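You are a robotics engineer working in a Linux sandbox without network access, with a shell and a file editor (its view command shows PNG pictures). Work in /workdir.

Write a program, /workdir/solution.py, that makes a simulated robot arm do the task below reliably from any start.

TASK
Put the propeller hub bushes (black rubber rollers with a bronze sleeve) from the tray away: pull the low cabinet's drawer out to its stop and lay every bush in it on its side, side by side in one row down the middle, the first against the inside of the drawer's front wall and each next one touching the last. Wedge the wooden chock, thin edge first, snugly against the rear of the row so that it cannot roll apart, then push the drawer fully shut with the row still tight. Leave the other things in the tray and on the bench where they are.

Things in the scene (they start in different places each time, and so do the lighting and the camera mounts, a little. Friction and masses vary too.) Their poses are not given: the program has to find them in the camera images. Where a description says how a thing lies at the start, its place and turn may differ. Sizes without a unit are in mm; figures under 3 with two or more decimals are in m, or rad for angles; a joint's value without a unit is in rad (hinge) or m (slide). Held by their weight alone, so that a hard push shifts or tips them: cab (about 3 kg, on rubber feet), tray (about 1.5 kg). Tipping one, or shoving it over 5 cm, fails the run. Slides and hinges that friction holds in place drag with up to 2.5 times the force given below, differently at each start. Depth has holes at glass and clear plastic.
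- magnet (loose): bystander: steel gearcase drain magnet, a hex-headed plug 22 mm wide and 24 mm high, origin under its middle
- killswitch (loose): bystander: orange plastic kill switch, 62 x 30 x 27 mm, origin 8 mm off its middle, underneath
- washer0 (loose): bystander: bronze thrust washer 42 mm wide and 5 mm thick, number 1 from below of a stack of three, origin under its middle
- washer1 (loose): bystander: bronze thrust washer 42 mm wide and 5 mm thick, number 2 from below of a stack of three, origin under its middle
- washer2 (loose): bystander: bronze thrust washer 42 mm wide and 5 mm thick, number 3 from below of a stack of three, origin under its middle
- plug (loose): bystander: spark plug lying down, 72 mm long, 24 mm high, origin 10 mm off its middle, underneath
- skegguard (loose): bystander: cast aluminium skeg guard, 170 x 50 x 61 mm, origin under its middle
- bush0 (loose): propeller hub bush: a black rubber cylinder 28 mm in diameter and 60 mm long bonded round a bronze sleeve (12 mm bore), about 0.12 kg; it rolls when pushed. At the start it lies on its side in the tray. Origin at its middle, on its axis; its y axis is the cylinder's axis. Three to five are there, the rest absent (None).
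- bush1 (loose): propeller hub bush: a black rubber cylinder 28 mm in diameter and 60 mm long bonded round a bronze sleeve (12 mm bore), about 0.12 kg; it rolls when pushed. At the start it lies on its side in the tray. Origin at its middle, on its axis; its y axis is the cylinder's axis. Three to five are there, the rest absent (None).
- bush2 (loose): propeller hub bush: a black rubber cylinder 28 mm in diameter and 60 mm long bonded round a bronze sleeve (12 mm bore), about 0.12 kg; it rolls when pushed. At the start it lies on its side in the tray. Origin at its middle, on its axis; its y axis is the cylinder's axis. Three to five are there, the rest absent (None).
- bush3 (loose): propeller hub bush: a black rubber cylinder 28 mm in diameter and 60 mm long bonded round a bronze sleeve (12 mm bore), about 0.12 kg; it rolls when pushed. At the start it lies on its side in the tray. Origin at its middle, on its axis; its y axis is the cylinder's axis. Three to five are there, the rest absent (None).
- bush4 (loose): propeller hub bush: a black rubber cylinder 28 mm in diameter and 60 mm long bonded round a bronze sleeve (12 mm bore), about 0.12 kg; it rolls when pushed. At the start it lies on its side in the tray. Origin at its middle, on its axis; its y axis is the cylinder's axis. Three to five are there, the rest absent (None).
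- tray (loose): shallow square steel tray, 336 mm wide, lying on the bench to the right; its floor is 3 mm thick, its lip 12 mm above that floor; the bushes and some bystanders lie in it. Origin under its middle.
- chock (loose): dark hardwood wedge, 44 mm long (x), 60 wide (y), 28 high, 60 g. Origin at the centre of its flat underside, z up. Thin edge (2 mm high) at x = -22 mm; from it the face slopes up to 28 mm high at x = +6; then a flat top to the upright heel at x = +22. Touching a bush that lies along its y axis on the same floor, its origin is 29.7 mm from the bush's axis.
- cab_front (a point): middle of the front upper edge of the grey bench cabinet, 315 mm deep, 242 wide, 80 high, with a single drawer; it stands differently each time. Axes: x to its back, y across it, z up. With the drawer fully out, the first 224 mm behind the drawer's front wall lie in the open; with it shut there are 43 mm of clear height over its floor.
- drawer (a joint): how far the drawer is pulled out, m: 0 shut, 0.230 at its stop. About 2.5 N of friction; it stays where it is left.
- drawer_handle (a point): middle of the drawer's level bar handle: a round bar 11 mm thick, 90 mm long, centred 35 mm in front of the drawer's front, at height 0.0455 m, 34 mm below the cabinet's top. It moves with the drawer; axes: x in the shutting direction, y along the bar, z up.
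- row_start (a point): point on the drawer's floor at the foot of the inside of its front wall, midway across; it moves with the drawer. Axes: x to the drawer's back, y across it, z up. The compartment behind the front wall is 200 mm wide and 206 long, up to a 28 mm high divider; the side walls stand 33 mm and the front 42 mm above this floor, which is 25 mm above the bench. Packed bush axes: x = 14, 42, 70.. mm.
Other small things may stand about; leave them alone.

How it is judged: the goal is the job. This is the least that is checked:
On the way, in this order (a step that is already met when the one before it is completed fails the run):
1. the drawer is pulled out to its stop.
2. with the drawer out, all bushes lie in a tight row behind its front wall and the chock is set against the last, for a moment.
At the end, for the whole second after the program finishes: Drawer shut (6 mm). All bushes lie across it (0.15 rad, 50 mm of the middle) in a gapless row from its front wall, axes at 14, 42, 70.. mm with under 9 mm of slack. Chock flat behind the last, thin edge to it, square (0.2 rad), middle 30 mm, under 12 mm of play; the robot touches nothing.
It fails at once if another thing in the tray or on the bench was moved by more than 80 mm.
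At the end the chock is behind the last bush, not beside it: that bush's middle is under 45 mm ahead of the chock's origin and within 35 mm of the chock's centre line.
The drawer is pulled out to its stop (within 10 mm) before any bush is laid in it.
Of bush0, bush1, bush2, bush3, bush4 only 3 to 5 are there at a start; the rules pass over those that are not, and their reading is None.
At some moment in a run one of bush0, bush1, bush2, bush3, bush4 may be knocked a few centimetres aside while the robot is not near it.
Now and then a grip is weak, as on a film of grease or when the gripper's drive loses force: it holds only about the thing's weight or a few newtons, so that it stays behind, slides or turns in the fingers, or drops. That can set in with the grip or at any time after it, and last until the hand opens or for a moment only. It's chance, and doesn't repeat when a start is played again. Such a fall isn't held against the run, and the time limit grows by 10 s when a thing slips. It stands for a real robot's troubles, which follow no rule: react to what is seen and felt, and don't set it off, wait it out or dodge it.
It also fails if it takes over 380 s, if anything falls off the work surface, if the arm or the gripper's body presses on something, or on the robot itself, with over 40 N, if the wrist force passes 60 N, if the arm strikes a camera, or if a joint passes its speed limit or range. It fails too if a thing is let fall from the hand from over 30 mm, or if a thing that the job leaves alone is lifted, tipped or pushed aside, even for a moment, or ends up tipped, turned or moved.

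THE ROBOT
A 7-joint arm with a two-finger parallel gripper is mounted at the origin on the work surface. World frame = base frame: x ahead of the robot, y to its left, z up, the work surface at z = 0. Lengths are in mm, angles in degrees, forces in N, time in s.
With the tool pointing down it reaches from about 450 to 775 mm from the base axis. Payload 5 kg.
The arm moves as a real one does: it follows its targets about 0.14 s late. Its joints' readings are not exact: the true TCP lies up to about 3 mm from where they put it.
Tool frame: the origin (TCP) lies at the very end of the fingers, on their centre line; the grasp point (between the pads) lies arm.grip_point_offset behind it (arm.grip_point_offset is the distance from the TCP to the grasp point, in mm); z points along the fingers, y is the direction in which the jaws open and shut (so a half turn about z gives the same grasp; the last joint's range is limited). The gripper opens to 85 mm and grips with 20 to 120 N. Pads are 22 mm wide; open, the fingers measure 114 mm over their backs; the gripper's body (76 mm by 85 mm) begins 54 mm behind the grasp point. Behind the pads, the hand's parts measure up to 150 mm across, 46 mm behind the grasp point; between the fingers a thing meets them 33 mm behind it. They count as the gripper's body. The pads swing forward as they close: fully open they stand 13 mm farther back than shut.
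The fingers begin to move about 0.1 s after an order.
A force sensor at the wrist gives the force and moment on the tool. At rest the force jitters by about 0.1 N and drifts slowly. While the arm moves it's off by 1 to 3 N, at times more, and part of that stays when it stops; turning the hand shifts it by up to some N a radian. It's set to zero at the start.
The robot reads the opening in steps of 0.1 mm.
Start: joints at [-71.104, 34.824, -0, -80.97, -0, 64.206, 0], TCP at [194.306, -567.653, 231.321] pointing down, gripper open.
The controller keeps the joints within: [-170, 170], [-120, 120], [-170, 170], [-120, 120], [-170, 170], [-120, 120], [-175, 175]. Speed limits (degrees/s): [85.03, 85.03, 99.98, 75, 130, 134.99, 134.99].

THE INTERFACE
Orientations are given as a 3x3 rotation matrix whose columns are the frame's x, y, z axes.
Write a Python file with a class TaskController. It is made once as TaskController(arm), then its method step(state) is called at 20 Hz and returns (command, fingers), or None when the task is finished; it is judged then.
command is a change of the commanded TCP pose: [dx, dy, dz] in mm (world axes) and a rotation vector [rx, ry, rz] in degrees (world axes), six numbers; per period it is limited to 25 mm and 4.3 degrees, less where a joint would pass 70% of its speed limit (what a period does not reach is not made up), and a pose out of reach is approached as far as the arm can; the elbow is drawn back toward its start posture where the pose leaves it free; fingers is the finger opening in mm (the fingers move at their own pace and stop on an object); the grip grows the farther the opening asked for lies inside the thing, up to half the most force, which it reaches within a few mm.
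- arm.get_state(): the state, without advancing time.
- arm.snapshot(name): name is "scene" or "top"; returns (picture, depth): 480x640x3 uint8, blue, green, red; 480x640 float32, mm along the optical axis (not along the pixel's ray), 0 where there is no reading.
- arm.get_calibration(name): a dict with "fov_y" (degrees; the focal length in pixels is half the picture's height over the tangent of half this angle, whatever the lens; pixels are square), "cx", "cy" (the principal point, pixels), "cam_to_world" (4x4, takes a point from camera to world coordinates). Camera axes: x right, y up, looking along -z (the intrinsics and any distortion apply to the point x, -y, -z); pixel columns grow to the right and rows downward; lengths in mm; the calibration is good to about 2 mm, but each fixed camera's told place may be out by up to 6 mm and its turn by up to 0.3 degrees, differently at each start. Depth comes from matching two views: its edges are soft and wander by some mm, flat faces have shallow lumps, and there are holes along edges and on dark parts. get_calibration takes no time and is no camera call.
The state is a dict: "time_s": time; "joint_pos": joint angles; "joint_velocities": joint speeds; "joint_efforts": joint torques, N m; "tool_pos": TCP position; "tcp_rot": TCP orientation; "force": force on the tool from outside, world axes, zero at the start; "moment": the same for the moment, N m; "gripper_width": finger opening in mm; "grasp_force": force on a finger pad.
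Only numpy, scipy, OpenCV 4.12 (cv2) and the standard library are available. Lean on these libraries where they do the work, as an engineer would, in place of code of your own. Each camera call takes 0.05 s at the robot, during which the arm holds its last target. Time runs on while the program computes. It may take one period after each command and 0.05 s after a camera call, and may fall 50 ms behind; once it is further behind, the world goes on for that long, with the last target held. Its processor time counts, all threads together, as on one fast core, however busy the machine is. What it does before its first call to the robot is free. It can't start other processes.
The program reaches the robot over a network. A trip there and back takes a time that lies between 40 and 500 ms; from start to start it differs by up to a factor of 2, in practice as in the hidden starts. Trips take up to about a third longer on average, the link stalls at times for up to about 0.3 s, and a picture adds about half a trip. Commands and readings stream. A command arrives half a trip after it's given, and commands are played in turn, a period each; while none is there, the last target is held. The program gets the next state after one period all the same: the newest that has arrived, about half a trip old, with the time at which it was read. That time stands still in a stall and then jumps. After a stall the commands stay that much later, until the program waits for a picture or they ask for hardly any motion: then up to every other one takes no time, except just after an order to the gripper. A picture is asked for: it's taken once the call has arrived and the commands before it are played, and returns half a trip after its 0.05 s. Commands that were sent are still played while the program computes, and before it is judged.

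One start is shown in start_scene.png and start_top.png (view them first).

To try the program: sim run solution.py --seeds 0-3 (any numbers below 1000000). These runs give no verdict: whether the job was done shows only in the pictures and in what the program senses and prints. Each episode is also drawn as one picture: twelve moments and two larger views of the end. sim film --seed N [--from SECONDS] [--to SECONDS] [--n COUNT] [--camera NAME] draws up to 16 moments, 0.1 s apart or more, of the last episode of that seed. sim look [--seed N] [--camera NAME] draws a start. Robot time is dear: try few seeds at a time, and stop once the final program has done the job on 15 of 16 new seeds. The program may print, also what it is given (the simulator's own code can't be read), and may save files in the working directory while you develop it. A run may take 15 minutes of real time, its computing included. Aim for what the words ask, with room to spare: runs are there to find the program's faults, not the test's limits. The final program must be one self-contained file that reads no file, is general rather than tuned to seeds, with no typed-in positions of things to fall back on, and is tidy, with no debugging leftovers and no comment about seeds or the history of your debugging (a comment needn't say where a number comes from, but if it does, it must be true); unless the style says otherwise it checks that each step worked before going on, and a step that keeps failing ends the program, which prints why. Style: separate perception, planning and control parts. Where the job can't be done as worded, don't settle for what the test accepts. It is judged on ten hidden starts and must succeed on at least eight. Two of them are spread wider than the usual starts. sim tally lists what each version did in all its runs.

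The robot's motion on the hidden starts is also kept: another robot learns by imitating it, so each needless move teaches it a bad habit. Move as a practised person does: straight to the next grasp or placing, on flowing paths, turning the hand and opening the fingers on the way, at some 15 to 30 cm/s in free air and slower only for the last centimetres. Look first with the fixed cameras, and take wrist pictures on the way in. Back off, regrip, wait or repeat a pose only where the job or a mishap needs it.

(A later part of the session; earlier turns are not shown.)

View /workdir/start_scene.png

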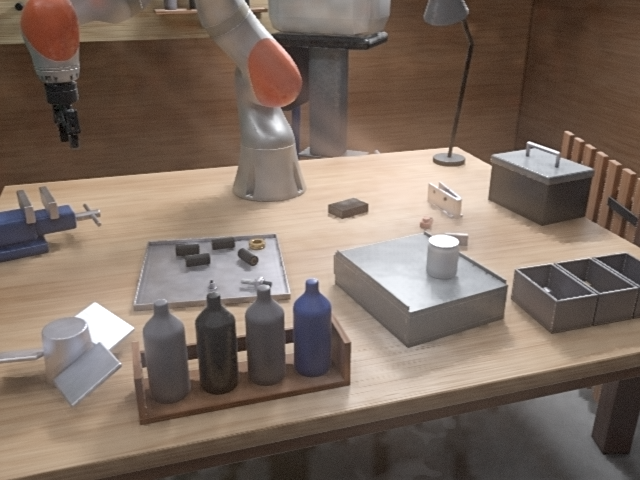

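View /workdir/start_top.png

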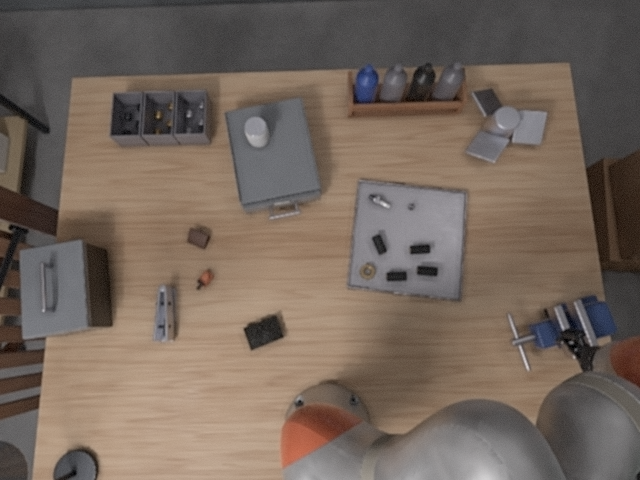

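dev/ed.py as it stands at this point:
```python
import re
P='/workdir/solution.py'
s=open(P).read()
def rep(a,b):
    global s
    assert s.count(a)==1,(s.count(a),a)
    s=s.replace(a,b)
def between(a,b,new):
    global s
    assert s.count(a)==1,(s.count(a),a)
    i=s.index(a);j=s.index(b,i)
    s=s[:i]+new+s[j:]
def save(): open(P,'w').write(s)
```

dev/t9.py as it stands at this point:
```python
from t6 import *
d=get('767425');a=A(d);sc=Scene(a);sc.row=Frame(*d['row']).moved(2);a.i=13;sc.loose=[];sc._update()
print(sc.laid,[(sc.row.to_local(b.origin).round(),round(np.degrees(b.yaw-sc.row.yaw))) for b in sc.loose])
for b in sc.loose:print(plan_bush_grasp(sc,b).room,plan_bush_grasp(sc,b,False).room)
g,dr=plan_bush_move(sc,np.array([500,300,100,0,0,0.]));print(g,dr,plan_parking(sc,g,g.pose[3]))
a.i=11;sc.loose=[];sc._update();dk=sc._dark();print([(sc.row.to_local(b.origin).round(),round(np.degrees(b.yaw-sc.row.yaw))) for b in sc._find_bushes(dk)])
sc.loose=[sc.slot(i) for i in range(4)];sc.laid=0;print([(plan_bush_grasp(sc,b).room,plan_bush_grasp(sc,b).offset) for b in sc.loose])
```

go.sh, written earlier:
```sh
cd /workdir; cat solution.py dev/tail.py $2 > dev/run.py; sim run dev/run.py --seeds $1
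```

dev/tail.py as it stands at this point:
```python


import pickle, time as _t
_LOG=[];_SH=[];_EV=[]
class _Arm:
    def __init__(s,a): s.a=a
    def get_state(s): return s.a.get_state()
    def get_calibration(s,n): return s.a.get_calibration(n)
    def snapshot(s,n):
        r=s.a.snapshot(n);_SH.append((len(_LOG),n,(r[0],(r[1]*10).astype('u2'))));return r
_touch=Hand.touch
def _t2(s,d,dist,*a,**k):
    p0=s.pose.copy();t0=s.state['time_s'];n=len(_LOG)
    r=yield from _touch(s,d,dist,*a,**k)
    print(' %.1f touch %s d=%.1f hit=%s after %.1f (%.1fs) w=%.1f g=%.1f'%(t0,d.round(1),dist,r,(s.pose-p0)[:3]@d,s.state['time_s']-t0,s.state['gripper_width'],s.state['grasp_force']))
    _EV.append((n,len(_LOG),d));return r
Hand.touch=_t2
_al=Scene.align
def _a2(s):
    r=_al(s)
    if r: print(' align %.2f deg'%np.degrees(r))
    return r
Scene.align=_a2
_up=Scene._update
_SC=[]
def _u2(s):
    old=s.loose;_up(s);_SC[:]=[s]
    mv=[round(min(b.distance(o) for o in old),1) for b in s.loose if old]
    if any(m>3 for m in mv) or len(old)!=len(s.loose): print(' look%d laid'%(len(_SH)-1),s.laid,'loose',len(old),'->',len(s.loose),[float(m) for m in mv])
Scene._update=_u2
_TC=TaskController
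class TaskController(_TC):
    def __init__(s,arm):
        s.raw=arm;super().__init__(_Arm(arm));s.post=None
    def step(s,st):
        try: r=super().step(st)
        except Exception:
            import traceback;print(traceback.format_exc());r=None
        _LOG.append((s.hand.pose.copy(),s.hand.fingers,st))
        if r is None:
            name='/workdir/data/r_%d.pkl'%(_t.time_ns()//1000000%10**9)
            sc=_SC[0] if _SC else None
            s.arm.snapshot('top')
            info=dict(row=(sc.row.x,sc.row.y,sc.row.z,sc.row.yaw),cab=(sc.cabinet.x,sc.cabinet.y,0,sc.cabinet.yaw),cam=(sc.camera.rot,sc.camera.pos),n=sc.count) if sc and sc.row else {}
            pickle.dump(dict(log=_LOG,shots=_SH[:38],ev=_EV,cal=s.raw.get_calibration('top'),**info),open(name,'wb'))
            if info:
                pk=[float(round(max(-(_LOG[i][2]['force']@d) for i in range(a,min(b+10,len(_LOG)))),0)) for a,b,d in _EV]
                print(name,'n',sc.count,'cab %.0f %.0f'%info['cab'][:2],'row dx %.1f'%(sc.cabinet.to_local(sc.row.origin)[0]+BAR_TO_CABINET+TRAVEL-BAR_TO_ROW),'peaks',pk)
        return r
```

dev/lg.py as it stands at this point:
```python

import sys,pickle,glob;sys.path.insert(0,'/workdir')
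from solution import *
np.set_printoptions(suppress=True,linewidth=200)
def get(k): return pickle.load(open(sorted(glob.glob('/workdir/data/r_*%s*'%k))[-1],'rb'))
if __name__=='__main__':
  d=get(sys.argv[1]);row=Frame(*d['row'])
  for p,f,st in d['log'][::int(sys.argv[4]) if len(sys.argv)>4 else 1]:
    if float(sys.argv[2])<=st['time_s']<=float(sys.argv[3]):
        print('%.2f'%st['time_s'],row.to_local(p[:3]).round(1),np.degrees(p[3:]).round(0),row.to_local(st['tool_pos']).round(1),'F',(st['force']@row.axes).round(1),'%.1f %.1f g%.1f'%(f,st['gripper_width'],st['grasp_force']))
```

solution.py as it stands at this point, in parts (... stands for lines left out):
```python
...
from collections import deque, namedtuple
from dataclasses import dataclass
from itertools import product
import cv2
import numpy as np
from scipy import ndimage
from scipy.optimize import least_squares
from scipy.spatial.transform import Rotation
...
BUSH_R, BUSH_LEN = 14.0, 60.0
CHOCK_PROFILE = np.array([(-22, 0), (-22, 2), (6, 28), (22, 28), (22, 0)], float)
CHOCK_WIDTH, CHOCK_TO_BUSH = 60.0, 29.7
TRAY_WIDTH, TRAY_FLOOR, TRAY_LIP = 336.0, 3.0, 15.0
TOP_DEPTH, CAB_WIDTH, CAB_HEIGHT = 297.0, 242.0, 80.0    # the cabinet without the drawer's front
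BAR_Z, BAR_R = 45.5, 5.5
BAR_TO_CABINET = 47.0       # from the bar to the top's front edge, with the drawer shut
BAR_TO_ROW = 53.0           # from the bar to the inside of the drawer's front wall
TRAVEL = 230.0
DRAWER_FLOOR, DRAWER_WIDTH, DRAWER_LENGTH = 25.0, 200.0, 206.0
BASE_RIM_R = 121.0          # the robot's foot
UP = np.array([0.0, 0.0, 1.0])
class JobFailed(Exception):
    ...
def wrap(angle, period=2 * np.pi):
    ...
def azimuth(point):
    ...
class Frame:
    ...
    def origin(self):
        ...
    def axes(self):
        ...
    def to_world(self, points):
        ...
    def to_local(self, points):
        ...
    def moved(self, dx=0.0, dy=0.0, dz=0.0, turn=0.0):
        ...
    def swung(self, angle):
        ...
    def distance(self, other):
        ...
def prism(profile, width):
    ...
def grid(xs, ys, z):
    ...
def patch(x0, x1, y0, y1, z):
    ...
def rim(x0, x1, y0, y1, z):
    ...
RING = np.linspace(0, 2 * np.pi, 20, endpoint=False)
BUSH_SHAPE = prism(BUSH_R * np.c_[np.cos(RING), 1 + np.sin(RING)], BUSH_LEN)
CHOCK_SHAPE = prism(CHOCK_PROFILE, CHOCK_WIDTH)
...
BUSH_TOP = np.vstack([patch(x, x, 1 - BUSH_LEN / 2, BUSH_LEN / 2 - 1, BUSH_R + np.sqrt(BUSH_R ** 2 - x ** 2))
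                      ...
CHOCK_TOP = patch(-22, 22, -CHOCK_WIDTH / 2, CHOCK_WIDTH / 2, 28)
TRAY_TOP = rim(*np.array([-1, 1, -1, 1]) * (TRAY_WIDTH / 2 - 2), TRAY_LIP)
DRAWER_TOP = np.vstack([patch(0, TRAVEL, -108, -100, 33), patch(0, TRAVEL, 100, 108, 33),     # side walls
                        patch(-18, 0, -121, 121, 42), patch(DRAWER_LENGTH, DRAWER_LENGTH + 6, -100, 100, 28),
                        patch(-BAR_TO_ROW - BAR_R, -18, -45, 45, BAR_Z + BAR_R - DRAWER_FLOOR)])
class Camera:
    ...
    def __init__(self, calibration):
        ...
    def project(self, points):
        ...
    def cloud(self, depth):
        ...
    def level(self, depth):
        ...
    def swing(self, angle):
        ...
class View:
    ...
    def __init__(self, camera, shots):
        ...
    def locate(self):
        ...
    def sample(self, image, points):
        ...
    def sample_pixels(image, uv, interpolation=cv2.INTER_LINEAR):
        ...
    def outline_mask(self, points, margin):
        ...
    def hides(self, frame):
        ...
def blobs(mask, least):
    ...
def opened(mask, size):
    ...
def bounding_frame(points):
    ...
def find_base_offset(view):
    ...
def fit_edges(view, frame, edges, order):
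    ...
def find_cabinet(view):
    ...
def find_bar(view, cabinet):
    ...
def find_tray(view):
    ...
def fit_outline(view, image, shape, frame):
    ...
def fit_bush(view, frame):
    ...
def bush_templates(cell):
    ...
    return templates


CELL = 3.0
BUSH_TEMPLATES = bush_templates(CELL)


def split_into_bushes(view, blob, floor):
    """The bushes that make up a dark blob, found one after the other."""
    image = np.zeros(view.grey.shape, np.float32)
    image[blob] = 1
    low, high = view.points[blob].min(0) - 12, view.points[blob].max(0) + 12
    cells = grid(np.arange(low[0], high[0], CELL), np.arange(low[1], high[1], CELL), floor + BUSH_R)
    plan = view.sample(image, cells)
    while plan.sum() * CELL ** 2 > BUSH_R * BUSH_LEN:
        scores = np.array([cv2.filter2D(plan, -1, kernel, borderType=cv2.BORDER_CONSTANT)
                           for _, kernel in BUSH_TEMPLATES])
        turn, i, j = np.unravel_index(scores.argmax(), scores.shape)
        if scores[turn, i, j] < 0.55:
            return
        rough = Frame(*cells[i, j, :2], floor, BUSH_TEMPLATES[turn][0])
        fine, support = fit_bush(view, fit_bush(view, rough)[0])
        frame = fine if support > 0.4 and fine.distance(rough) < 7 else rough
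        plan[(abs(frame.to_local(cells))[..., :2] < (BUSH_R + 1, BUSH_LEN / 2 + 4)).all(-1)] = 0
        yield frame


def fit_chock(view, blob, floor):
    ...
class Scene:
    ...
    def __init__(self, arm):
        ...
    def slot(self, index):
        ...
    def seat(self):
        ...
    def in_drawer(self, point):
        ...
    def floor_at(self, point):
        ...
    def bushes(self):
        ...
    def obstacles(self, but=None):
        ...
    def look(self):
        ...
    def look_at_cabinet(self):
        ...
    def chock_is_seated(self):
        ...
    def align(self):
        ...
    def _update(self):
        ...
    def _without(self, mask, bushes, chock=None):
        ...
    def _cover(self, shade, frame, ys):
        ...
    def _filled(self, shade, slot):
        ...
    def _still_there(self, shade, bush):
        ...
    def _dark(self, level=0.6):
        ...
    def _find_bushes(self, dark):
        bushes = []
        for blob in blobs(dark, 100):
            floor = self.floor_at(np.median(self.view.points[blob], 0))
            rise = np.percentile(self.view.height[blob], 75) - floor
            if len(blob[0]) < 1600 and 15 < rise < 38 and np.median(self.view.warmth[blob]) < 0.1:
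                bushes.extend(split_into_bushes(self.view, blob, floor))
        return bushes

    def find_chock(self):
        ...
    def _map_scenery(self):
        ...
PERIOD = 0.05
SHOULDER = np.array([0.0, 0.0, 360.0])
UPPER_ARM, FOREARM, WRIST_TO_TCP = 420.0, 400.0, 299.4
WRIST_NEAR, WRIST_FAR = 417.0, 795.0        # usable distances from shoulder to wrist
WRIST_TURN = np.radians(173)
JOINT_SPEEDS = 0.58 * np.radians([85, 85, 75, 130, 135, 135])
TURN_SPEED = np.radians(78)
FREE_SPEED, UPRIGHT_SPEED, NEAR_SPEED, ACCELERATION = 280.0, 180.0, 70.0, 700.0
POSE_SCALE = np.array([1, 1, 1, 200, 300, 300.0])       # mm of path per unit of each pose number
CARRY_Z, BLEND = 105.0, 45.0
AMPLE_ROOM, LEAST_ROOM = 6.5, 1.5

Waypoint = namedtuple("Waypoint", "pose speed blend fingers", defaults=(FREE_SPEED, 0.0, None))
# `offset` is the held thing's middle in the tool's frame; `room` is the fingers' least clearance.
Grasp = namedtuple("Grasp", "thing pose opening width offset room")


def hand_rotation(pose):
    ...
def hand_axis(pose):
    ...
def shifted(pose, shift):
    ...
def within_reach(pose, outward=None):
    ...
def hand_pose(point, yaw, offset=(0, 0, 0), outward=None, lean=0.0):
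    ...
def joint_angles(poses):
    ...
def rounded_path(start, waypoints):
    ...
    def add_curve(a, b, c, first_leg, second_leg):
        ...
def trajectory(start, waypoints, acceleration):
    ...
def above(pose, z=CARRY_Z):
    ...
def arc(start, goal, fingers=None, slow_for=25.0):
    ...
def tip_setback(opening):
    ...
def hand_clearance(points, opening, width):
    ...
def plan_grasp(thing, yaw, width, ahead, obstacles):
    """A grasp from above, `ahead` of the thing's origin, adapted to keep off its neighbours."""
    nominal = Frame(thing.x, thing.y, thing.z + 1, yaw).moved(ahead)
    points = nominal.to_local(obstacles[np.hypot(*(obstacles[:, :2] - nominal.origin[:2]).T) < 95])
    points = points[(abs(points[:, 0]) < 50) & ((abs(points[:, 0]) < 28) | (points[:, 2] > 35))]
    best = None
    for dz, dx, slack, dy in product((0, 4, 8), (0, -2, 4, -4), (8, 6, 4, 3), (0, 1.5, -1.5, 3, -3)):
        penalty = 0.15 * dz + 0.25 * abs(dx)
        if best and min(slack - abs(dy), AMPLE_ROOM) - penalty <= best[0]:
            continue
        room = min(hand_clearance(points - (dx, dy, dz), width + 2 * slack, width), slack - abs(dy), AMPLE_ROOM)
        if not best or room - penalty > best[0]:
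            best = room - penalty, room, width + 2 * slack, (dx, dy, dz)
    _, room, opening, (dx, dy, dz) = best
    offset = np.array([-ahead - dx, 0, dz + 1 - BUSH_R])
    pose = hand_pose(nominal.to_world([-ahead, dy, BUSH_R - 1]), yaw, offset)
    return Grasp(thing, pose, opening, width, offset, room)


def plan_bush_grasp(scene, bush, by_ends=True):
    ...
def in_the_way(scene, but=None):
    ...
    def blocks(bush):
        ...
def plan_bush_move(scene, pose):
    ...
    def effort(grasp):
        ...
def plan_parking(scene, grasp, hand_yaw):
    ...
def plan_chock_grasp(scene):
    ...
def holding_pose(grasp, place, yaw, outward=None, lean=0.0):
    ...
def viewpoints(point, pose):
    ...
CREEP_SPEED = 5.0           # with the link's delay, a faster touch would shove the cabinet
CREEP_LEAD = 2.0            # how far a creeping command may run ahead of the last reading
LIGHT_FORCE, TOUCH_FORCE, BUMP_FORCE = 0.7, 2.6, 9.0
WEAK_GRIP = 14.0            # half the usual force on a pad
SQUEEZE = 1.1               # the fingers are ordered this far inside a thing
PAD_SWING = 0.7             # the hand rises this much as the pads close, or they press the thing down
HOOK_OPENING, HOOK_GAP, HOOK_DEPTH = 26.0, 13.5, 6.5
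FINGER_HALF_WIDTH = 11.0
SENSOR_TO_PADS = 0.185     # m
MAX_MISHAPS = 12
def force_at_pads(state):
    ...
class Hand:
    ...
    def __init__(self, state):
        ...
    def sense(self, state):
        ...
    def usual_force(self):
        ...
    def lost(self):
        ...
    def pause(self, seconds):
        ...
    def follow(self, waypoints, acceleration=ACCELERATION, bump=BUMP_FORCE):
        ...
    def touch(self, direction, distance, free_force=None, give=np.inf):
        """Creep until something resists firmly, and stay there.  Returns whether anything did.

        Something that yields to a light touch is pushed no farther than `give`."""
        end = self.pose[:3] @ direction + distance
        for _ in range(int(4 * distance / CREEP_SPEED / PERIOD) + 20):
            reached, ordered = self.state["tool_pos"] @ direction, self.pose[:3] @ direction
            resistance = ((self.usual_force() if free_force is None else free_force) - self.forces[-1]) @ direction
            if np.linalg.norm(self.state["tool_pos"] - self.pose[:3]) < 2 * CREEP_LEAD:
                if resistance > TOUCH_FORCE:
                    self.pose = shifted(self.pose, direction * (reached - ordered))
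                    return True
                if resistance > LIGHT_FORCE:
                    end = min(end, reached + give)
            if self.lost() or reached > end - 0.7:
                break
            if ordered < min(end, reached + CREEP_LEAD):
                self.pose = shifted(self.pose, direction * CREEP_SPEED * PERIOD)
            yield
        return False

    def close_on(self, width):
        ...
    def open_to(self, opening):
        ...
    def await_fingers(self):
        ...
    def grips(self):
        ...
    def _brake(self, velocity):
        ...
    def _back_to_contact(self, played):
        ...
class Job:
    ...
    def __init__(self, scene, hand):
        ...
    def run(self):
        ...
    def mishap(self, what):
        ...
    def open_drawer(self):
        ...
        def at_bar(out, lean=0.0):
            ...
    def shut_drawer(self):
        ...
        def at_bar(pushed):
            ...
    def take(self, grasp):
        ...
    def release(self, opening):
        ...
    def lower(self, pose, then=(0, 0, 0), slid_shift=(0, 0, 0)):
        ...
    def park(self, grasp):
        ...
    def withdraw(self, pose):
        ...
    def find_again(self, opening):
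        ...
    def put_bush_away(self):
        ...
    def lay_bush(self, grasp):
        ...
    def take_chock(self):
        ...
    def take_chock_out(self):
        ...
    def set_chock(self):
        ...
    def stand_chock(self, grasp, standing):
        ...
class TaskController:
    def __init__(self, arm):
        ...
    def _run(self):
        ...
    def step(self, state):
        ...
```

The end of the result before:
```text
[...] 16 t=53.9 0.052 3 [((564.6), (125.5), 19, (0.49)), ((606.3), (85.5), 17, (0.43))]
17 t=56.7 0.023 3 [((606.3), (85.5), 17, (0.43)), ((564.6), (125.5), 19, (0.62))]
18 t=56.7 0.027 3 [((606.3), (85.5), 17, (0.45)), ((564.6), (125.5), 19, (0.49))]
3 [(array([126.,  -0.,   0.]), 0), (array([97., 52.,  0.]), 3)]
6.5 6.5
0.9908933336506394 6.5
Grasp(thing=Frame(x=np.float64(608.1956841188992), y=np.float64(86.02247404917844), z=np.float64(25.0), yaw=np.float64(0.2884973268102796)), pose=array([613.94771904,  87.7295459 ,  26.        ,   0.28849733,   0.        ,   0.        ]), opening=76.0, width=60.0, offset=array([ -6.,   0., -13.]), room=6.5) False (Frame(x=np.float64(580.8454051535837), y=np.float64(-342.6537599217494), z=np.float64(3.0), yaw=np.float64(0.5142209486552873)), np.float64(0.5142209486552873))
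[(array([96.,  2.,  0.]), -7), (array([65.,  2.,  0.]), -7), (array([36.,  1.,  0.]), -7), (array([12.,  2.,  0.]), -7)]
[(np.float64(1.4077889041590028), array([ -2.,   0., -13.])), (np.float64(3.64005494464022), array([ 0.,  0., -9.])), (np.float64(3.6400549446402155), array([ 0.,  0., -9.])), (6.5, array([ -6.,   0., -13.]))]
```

```bash
cd /workdir/dev; python3 - <<'E'
from ed import *
between("def split_into_bushes","    plan = view.sample",'''def split_into_bushes(view, blob, floor, likely_yaw):
    """The bushes that make up a dark blob, found one after the other."""
    image = np.zeros(view.grey.shape, np.float32)
    image[blob] = 1
    ground = Frame(0, 0, floor, likely_yaw)
    points = ground.to_local(view.points[blob])
    low, high = points.min(0) - 12, points.max(0) + 12
    cells = ground.to_world(grid(np.arange(low[0], high[0], CELL), np.arange(low[1], high[1], CELL), BUSH_R))
''')
rep("floor, BUSH_TEMPLATES[turn][0])","floor, likely_yaw + BUSH_TEMPLATES[turn][0])")
rep("split_into_bushes(self.view, blob, floor)","split_into_bushes(self.view, blob, floor, self.cabinet.yaw)")
save()
s=open('tail.py').read()
s=s.replace("[float(m) for m in mv])","[float(m) for m in mv],[(s.row.to_local(b.origin)[:2].round().tolist(),round(np.degrees(wrap(b.yaw-s.row.yaw,np.pi)))) for b in s.loose if s.in_drawer(b.origin)])")
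s=s.replace("print(' %.1f touch %s d=%.1f hit=%s after %.1f (%.1fs) w=%.1f g=%.1f'%(t0,d.round(1),dist,r,(s.pose-p0)[:3]@d,s.state['time_s']-t0,s.state['gripper_width'],s.state['grasp_force']))","print(' %.0fs %s %s%.1f'%(t0,'down' if d[2] else 'out' if d[0]<0 else 'in','' if r else 'MISS ',(s.pose-p0)[:3]@d),end=';')")
s=s.replace("print(' align %.2f deg'%np.degrees(r))","print(' align %.2f deg'%np.degrees(r),end=';')")
open('tail.py','w').write(s)
E
python3 t9.py | tail -2; bash go.sh 0-3 <(echo "MAX_MISHAPS=4")
```

```text
[(array([19.,  1.,  0.]), 0), (array([47.,  7.,  0.]), 2), (array([76.,  3.,  0.]), 0), (array([100.,   0.,   0.]), -10)]
[(np.float64(1.4077889041590028), array([ -2.,   0., -13.])), (np.float64(3.64005494464022), array([ 0.,  0., -9.])), (np.float64(3.6400549446402155), array([ 0.,  0., -9.])), (6.5, array([ -6.,   0., -13.]))]
seed 0: ran (60.46 s, 0.22 s of it while the program computed)
  peaks (forces smoothed over 0.04 s; joint_speed as a share of its limit): {'wrist_N': 21.99, 'joint_speed': 0.57}
  printed:
     7s out 4.1; look3 laid 0 loose 4 -> 4 [0.0, 0.0, 0.0, 4.1] []
     look4 laid 0 loose 4 -> 4 [0.0, 0.0, 0.0, 3.7] []
     15s out 5.4; align 0.23 deg; 24s out -1.0; 31s out 4.1; 41s out 1.0; 48s down 2.1; 49s out 4.1; 56s in 4.3;Done: 4 bushes laid and chocked, drawer shut.
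    /workdir/data/r_224217978.pkl n 4 cab 715 150 row dx 1.2 peaks [9.0, 8.0, 5.0, 6.0, 6.0, 23.0, 0.0, 19.0]
seed 1: ran (79.74 s, 0.24 s of it while the program computed)
  peaks (forces smoothed over 0.04 s; joint_speed as a share of its limit): {'wrist_N': 21.88, 'joint_speed': 0.58}
  printed:
     7s out 4.1; 15s out 6.6; align -0.24 deg; 23s out 2.7; 30s out 3.7; 39s out 3.5; look12 laid 3 loose 0 -> 1 [] [([96.0, 22.0], 10)]
     look13 laid 3 loose 1 -> 1 [24.7] [([97.0, 46.0], 10)]
    45.1 s: the row has been disturbed
     look16 laid 3 loose 1 -> 1 [4.8] []
     51s out 6.2; 61s out -1.6; 68s down 2.1; 69s out 1.3; 76s in 4.4;Done: 5 bushes laid and chocked, drawer shut.
    /workdir/data/r_224271158.pkl n 5 cab 701 113 row dx 1.2 peaks [10.0, 12.0, 11.0, 10.0, 10.0, 4.0, 12.0, 22.0, 4.0, 16.0]
seed 2: ran (71.89 s, 0.23 s of it while the program computed)
  peaks (forces smoothed over 0.04 s; joint_speed as a share of its limit): {'wrist_N': 20.52, 'joint_speed': 0.56}
  printed:
     7s out MISS 7.5;16.4 s: the drawer's stop was not felt
     21s out 0.9; 28s out 3.8; align 0.10 deg; 37s out 0.8; 45s out -2.7; 53s out 2.6; 60s down 2.3; 61s out 2.8; 68s in 4.4;Done: 4 bushes laid and chocked, drawer shut.
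    /workdir/data/r_224248628.pkl n 4 cab 649 103 row dx -0.1 peaks [4.0, 4.0, 7.0, 6.0, 11.0, 5.0, 21.0, 4.0, 13.0]
seed 3: stopped at 57.59 s: the force at the wrist passed 60 N (57.59 s, 0.15 s of it while the program computed)
  peaks (forces smoothed over 0.04 s; joint_speed as a share of its limit): {'wrist_N': 66.7, 'joint_speed': 0.57}
  printed:
     7s out MISS 7.5;16.4 s: the drawer's stop was not felt
     21s out 0.7; 28s out -1.1; 35s out -1.8; look10 laid 2 loose 1 -> 2 [0.0, 243.0] []
    39.8 s: missed a bush
    45.9 s: a bush slipped from the fingers
     look14 laid 2 loose 1 -> 2 [0.0, 241.2] []
     55s out -1.5;
seed 0 drawn, picture: /workdir/pics/film_22_0.png
seed 1 drawn, picture: /workdir/pics/film_22_1.png
seed 2 drawn, picture: /workdir/pics/film_22_2.png
seed 3 drawn, picture: /workdir/pics/film_22_3.png
4 run
```

```bash
cd /workdir/dev; python3 lg.py 248628 6.5 10.5 3;python3 lg.py 248628 21 22.5 3; cd ..; sim film --seed 3 --from 33 --to 57.5 --n 16 --camera scene; ls pics
```

View /workdir/pics/film_22_3.png

```text
6.52 [-48.4   1.4  14. ] [-83.   6.   1.] [-32.3   1.4  14.1] F [3.7 0.1 3.1] 13.5 13.5 g1.8
6.67 [-48.7   1.4  14. ] [-83.   6.   1.] [-42.5   1.5  14.1] F [2.9 0.1 2. ] 13.5 13.5 g1.7
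6.82 [-48.9   1.4  14. ] [-83.   6.   1.] [-47.1   1.5  14.1] F [4.2 0.6 2.7] 13.5 13.5 g1.7
6.97 [-49.7   1.4  14. ] [-83.   6.   1.] [-48.    1.5  14.1] F [3.8 0.3 2.5] 13.5 13.5 g1.7
7.12 [-50.4   1.4  14. ] [-83.   6.   1.] [-48.5   1.5  14.1] F [4.  0.4 2.5] 13.5 13.5 g1.7
7.27 [-51.2   1.4  14. ] [-83.   6.   1.] [-49.3   1.5  14.1] F [3.6 0.3 2.6] 13.5 13.5 g1.7
7.42 [-51.9   1.4  14. ] [-83.   6.   1.] [-50.    1.5  14.1] F [3.8 0.3 2.3] 13.5 13.5 g1.7
7.56 [-52.7   1.4  14. ] [-83.   6.   1.] [-50.7   1.5  14.1] F [3.7 0.4 2.4] 13.5 13.5 g1.7
7.71 [-53.4   1.4  14. ] [-83.   6.   1.] [-51.5   1.5  14.1] F [3.5 0.5 2.1] 13.5 13.5 g1.7
7.87 [-54.2   1.4  14. ] [-83.   6.   1.] [-52.3   1.5  14.1] F [3.4 0.5 2.2] 13.5 13.5 g1.7
8.01 [-54.9   1.4  14. ] [-83.   6.   1.] [-53.    1.5  14.1] F [3.7 0.5 2.4] 13.5 13.5 g1.7
8.17 [-55.7   1.4  14. ] [-83.   6.   1.] [-53.8   1.5  14.1] F [3.8 0.3 2.3] 13.5 13.5 g1.7
8.32 [-56.2   1.4  14. ] [-83.   6.   1.] [-54.1   1.5  14.2] F [0.7 0.  0. ] 13.5 13.5 g0.4
8.47 [-56.2   1.4  14. ] [-83.   6.   1.] [-54.1   1.5  14.2] F [ 0.5 -0.3 -0.3] 13.5 13.5 g0.2
8.62 [-56.2   1.4  14. ] [-83.   6.   1.] [-54.1   1.5  14.2] F [ 0.3 -0.5 -0.3] 13.5 13.5 g0.2
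8.77 [-56.2   1.4  14. ] [-83.   6.   1.] [-54.1   1.5  14.2] F [ 0.4 -0.6 -0.4] 13.5 13.5 g0.3
8.91 [-56.2   1.4  14. ] [-83.   6.   1.] [-54.1   1.5  14.2] F [ 0.5 -0.5 -0.2] 13.5 13.5 g0.3
9.07 [-56.2   1.4  14. ] [-83.   6.   1.] [-54.1   1.5  14.2] F [ 0.5 -0.8 -0.2] 13.5 13.5 g0.3
9.22 [-56.2   1.4  14. ] [-83.   6.   1.] [-54.1   1.5  14.2] F [ 0.5 -0.6 -0.3] 13.5 13.5 g0.3
9.37 [-56.2   1.4  14. ] [-83.   6.   1.] [-54.1   1.5  14.2] F [ 0.4 -0.5 -0.4] 13.5 13.5 g0.3
9.52 [-56.2   1.4  14. ] [-83.   6.   1.] [-54.1   1.5  14.2] F [ 0.4 -0.6 -0.1] 13.5 13.5 g0.3
9.66 [-56.2   1.4  14. ] [-83.   6.   1.] [-54.1   1.5  14.2] F [ 0.6 -0.7 -0.2] 13.5 13.5 g0.3
9.82 [-56.2   1.4  14. ] [-83.   6.   1.] [-54.1   1.5  14.2] F [ 0.4 -0.5 -0.5] 13.5 13.5 g0.3
9.97 [-56.2   1.4  14. ] [-83.   6.   1.] [-54.1   1.5  14.2] F [ 0.4 -0.7 -0.2] 13.5 13.5 g0.3
10.12 [-56.2   1.4  14. ] [-83.   6.   1.] [-54.1   1.5  14.2] F [ 0.5 -0.7 -0.3] 13.5 13.5 g0.3
10.27 [-56.2   1.4  14. ] [-83.   6.   1.] [-54.1   1.5  14.2] F [ 0.5 -0.7 -0.3] 13.5 13.5 g0.3
10.42 [-56.2   1.4  14. ] [-83.   6.   1.] [-54.1   1.5  14.2] F [ 0.4 -0.5 -0.2] 13.5 13.5 g0.3
21.04 [-54.2  -0.   14.1] [-83.   7.   1.] [-52.1   0.   23.8] F [-0.   0.7  0.7] 13.5 26.1 g0.0
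21.19 [-55.    0.   14.1] [-83.   7.   1.] [-53.2   0.   16.1] F [-0.6  0.  -0.6] 13.5 26.1 g0.0
21.34 [-55.5   0.   14.1] [-83.   7.   1.] [-53.4   0.   14.3] F [-0.1 -0.1 -0.2] 13.5 13.5 g0.0
21.49 [-55.7   0.   14.1] [-83.   7.   1.] [-53.6   0.1  14. ] F [ 0.1 -0.3 -0.2] 13.5 13.5 g0.0
21.63 [-56.2   0.   14.1] [-83.   7.   1.] [-54.2   0.1  14. ] F [-0.2 -0.1 -0.1] 13.5 13.5 g0.0
21.79 [-56.7   0.   14.1] [-83.   7.   1.] [-54.7   0.1  14. ] F [-0.1 -0.2  0.1] 13.5 13.5 g0.0
21.94 [-57.2   0.   14.1] [-83.   7.   1.] [-55.    0.1  14. ] F [ 2.1 -0.4 -0. ] 13.5 13.5 g1.0
22.37 [-53.4   0.   17.4] [-83.   7.   1.] [-53.6   0.   14. ] F [ 0.4 -0.4  0. ] 13.5 13.5 g0.0
picture: /workdir/pics/part_2_3.png
a.png
all_scene.png
all_top.png
b.png
film_13_5.png
film_15_0.png
film_15_1.png
film_16_0.png
film_18_0.png
film_18_1.png
film_22_0.png
film_22_1.png
film_22_2.png
film_22_3.png
look_2.png
part_0_0.png
part_1_0.png
part_2_3.png
```

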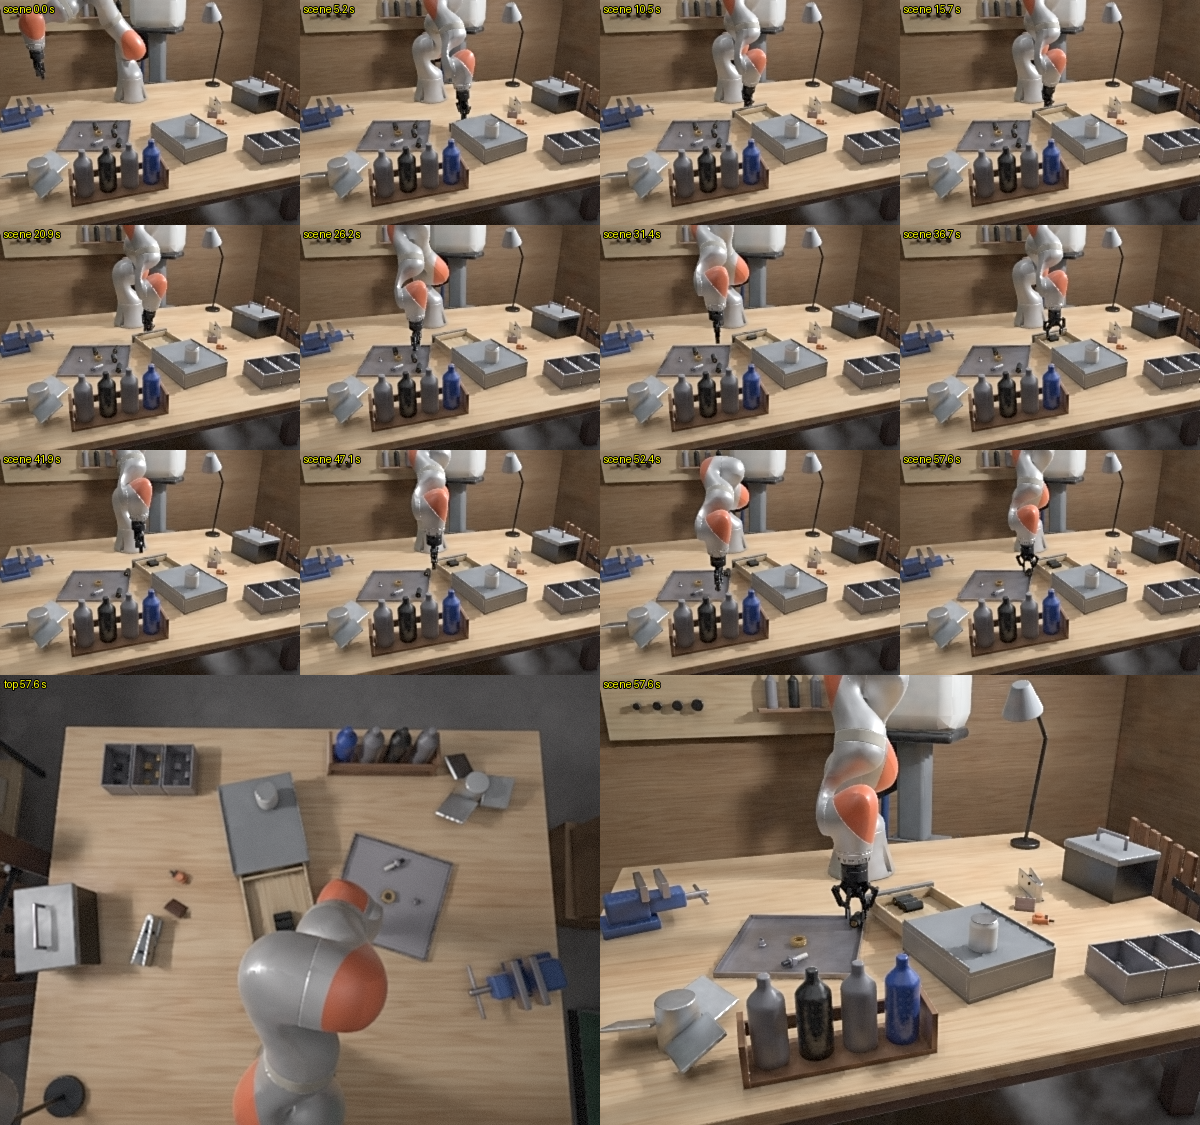

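```bash
cd /workdir; sim film --seed 3 --from 36 --to 57.5 --n 16 --camera top
```

View /workdir/pics/part_2_3.png

View /workdir/pics/part_3_3.png

```text
picture: /workdir/pics/part_3_3.png
```

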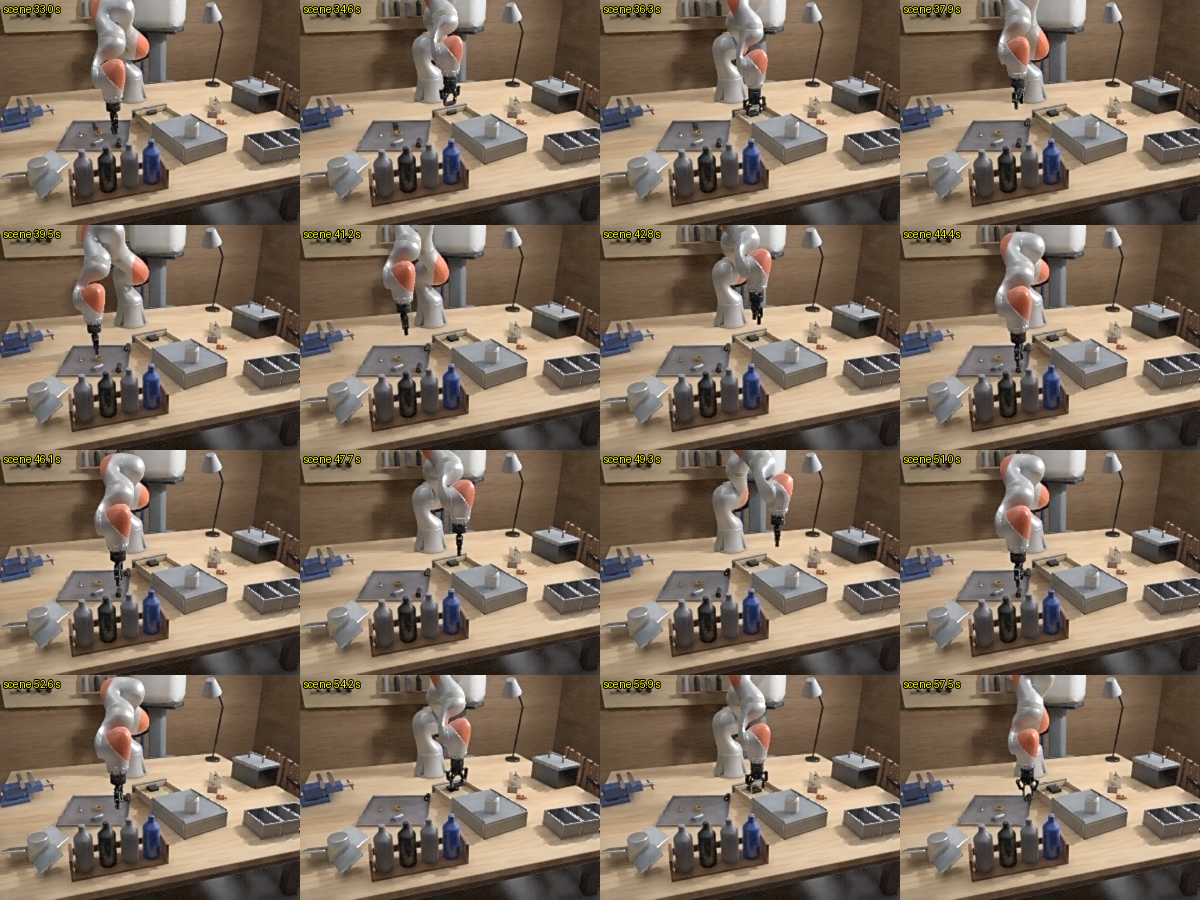

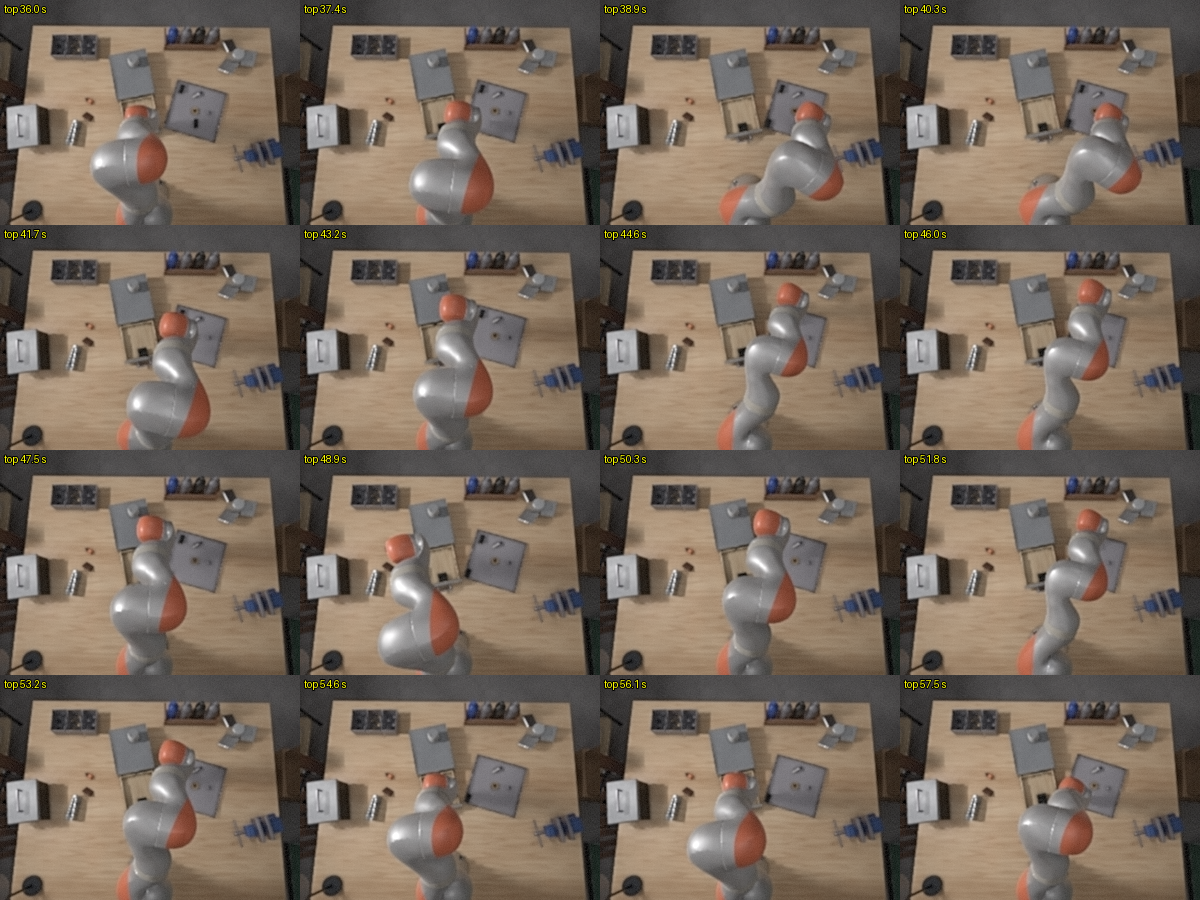

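```bash
cd /workdir/dev; python3 - <<'E'
from ed import *
rep("""                self.pose = shifted(self.pose, direction * CREEP_SPEED * PERIOD)
""","""                self.pose = within_reach(shifted(self.pose, direction * CREEP_SPEED * PERIOD))
""")
rep("thing.z + 1, yaw).moved(ahead)","thing.z + height, yaw).moved(ahead)")
rep('''neighbours."""
    nominal''','''neighbours."""
    height = TIP_HEIGHT - tip_setback(width)
    nominal''')
rep("dz + 1 - BUSH_R])","dz + height - BUSH_R])")
rep("[-ahead, dy, BUSH_R - 1]","[-ahead, dy, BUSH_R - height]")
rep("AMPLE_ROOM, LEAST_ROOM = 6.5, 1.5","AMPLE_ROOM, LEAST_ROOM = 6.5, 1.5\nTIP_HEIGHT = 6.0            # of the closed fingertips over the floor, unless something is in their way")
rep("    for dz, dx, slack, dy in product((0, 4, 8),","    raises = (0, 4, 8, 11) if width == BUSH_LEN else (0, 4)\n    for dz, dx, slack, dy in product(raises,")
save()
s=open('tail.py').read()
i=s.index("_TC=TaskController")
s=s[:i]+'''_pg=plan_bush_move
def plan_bush_move(sc,p):
    g,d=_pg(sc,p)
    if g.room<6 or not d or g.offset[2]>-12: print('\\n grasp',np.round(g.pose[:3]),'room %.1f'%g.room,g.opening,g.offset.round(),d)
    return g,d
_TC=TaskController
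class TaskController(_TC):
    def __init__(s,arm):
        s.raw=arm;super().__init__(_Arm(arm));s.name='/workdir/data/r_%d'%(_t.time_ns()//1000000%10**9);s.nl=s.ns=0
        print(s.name[-6:],end=';');s.f=open(s.name+'.log','wb');pickle.dump(dict(cal=arm.get_calibration('top')),s.f);s.inf=False
    def step(s,st):
        try: r=super().step(st)
        except Exception:
            import traceback;print(traceback.format_exc());r=None
        _LOG.append((s.hand.pose.copy(),s.hand.fingers,st));pickle.dump(_LOG[-1],s.f);s.f.flush()
        sc=_SC[0] if _SC else None
        if sc and not s.inf:
            s.inf=True;pickle.dump(dict(row=(sc.row.x,sc.row.y,sc.row.z,sc.row.yaw)),s.f)
            print(' n',sc.count,'cab %.0f %.0f'%(sc.cabinet.x,sc.cabinet.y),'dx %.1f'%(sc.cabinet.to_local(sc.row.origin)[0]+BAR_TO_CABINET+TRAVEL-BAR_TO_ROW),end=';')
        if r is None:
            s.arm.snapshot('top');s.arm.snapshot('scene')
            print(' peaks',[int(max(-(force_at_pads(_LOG[i][2])@d) for i in range(a,min(b+10,len(_LOG))))) for a,b,d in _EV])
        while s.ns<len(_SH):
            pickle.dump(_SH[s.ns],open(s.name+'.%03d'%s.ns,'wb'));s.ns+=1
        return r
'''
open('tail.py','w').write(s)
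s=open('lg.py').read()
i=s.index('def get');j=s.index('if __name__')
s=s[:i]+'''def get(k):
    n=sorted(glob.glob('/workdir/data/r_*%s.log'%k))[-1];f=open(n,'rb');d=dict(log=[])
    while 1:
        try:x=pickle.load(f)
        except Exception:break
        d.update(x) if isinstance(x,dict) else d['log'].append(x)
    d['shots']=[x for x in (pickle.load(open(p,'rb')) for p in sorted(glob.glob(n[:-3]+'[0-9]*'))) if x[1]=='top']
    return d
'''+s[j:]
open('lg.py','w').write(s)
E
rm ../data/r_*pkl; df -h /workdir | tail -1; bash go.sh 3 <(echo "MAX_MISHAPS=4")
```

```text
/dev/vda        252G  2.4G   79G   3% /
seed 3: ran (99.09 s, 0.1 s of it while the program computed)
  peaks (forces smoothed over 0.04 s; joint_speed as a share of its limit): {'wrist_N': 30.25, 'joint_speed': 0.57}
  printed:
    347920; 7s out 9.1; n 4 cab 602 82 dx -3.6; 16s out -0.9; align -0.11 deg; 23s out -1.2; 30s out -1.6; 37s out -0.4; look12 laid 2 loose 0 -> 1 [] [([98.0, -0.0], 0)]
     look13 laid 2 loose 1 -> 2 [0.0, 77.8] [([98.0, -0.0], 0), ([71.0, 73.0], 0)]
     look14 laid 2 loose 2 -> 2 [0.0, 3.9] [([98.0, -0.0], 0), ([74.0, 76.0], 0)]
    41.9 s: the row has been disturbed
     look15 laid 2 loose 2 -> 1 [0.0] [([98.0, -0.0], 0)]
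     48s out 9.7;50.9 s: a bush is missing
     look18 laid 2 loose 0 -> 2 [] [([73.0, 8.0], 1), ([69.0, 83.0], -9)]
     look19 laid 3 loose 2 -> 1 [0.0] [([69.0, 83.0], -9)]
    
     grasp [431. 131.  34.] room 4.9 76.0 [-2.  0. -5.] True
    56.7 s: missed a bush
     look21 laid 3 loose 0 -> 1 [] [([68.0, 78.0], -8)]
    
     grasp [430. 119.  31.] room 6.5 44.0 [ 4.  0. -8.] False
    62.0 s: a bush has to be set aside first
     65s down 18.6; look24 laid 3 loose 0 -> 1 [] []
     78s out 0.6; 86s down 1.6; 87s out -1.6; 94s in 5.6;Done: 4 bushes laid and chocked, drawer shut.
     peaks [13, 7, 9, 10, 5, 9, 32, 8, 25, 3, 17]
seed 3 drawn, picture: /workdir/pics/film_23_3.png
1 run
```

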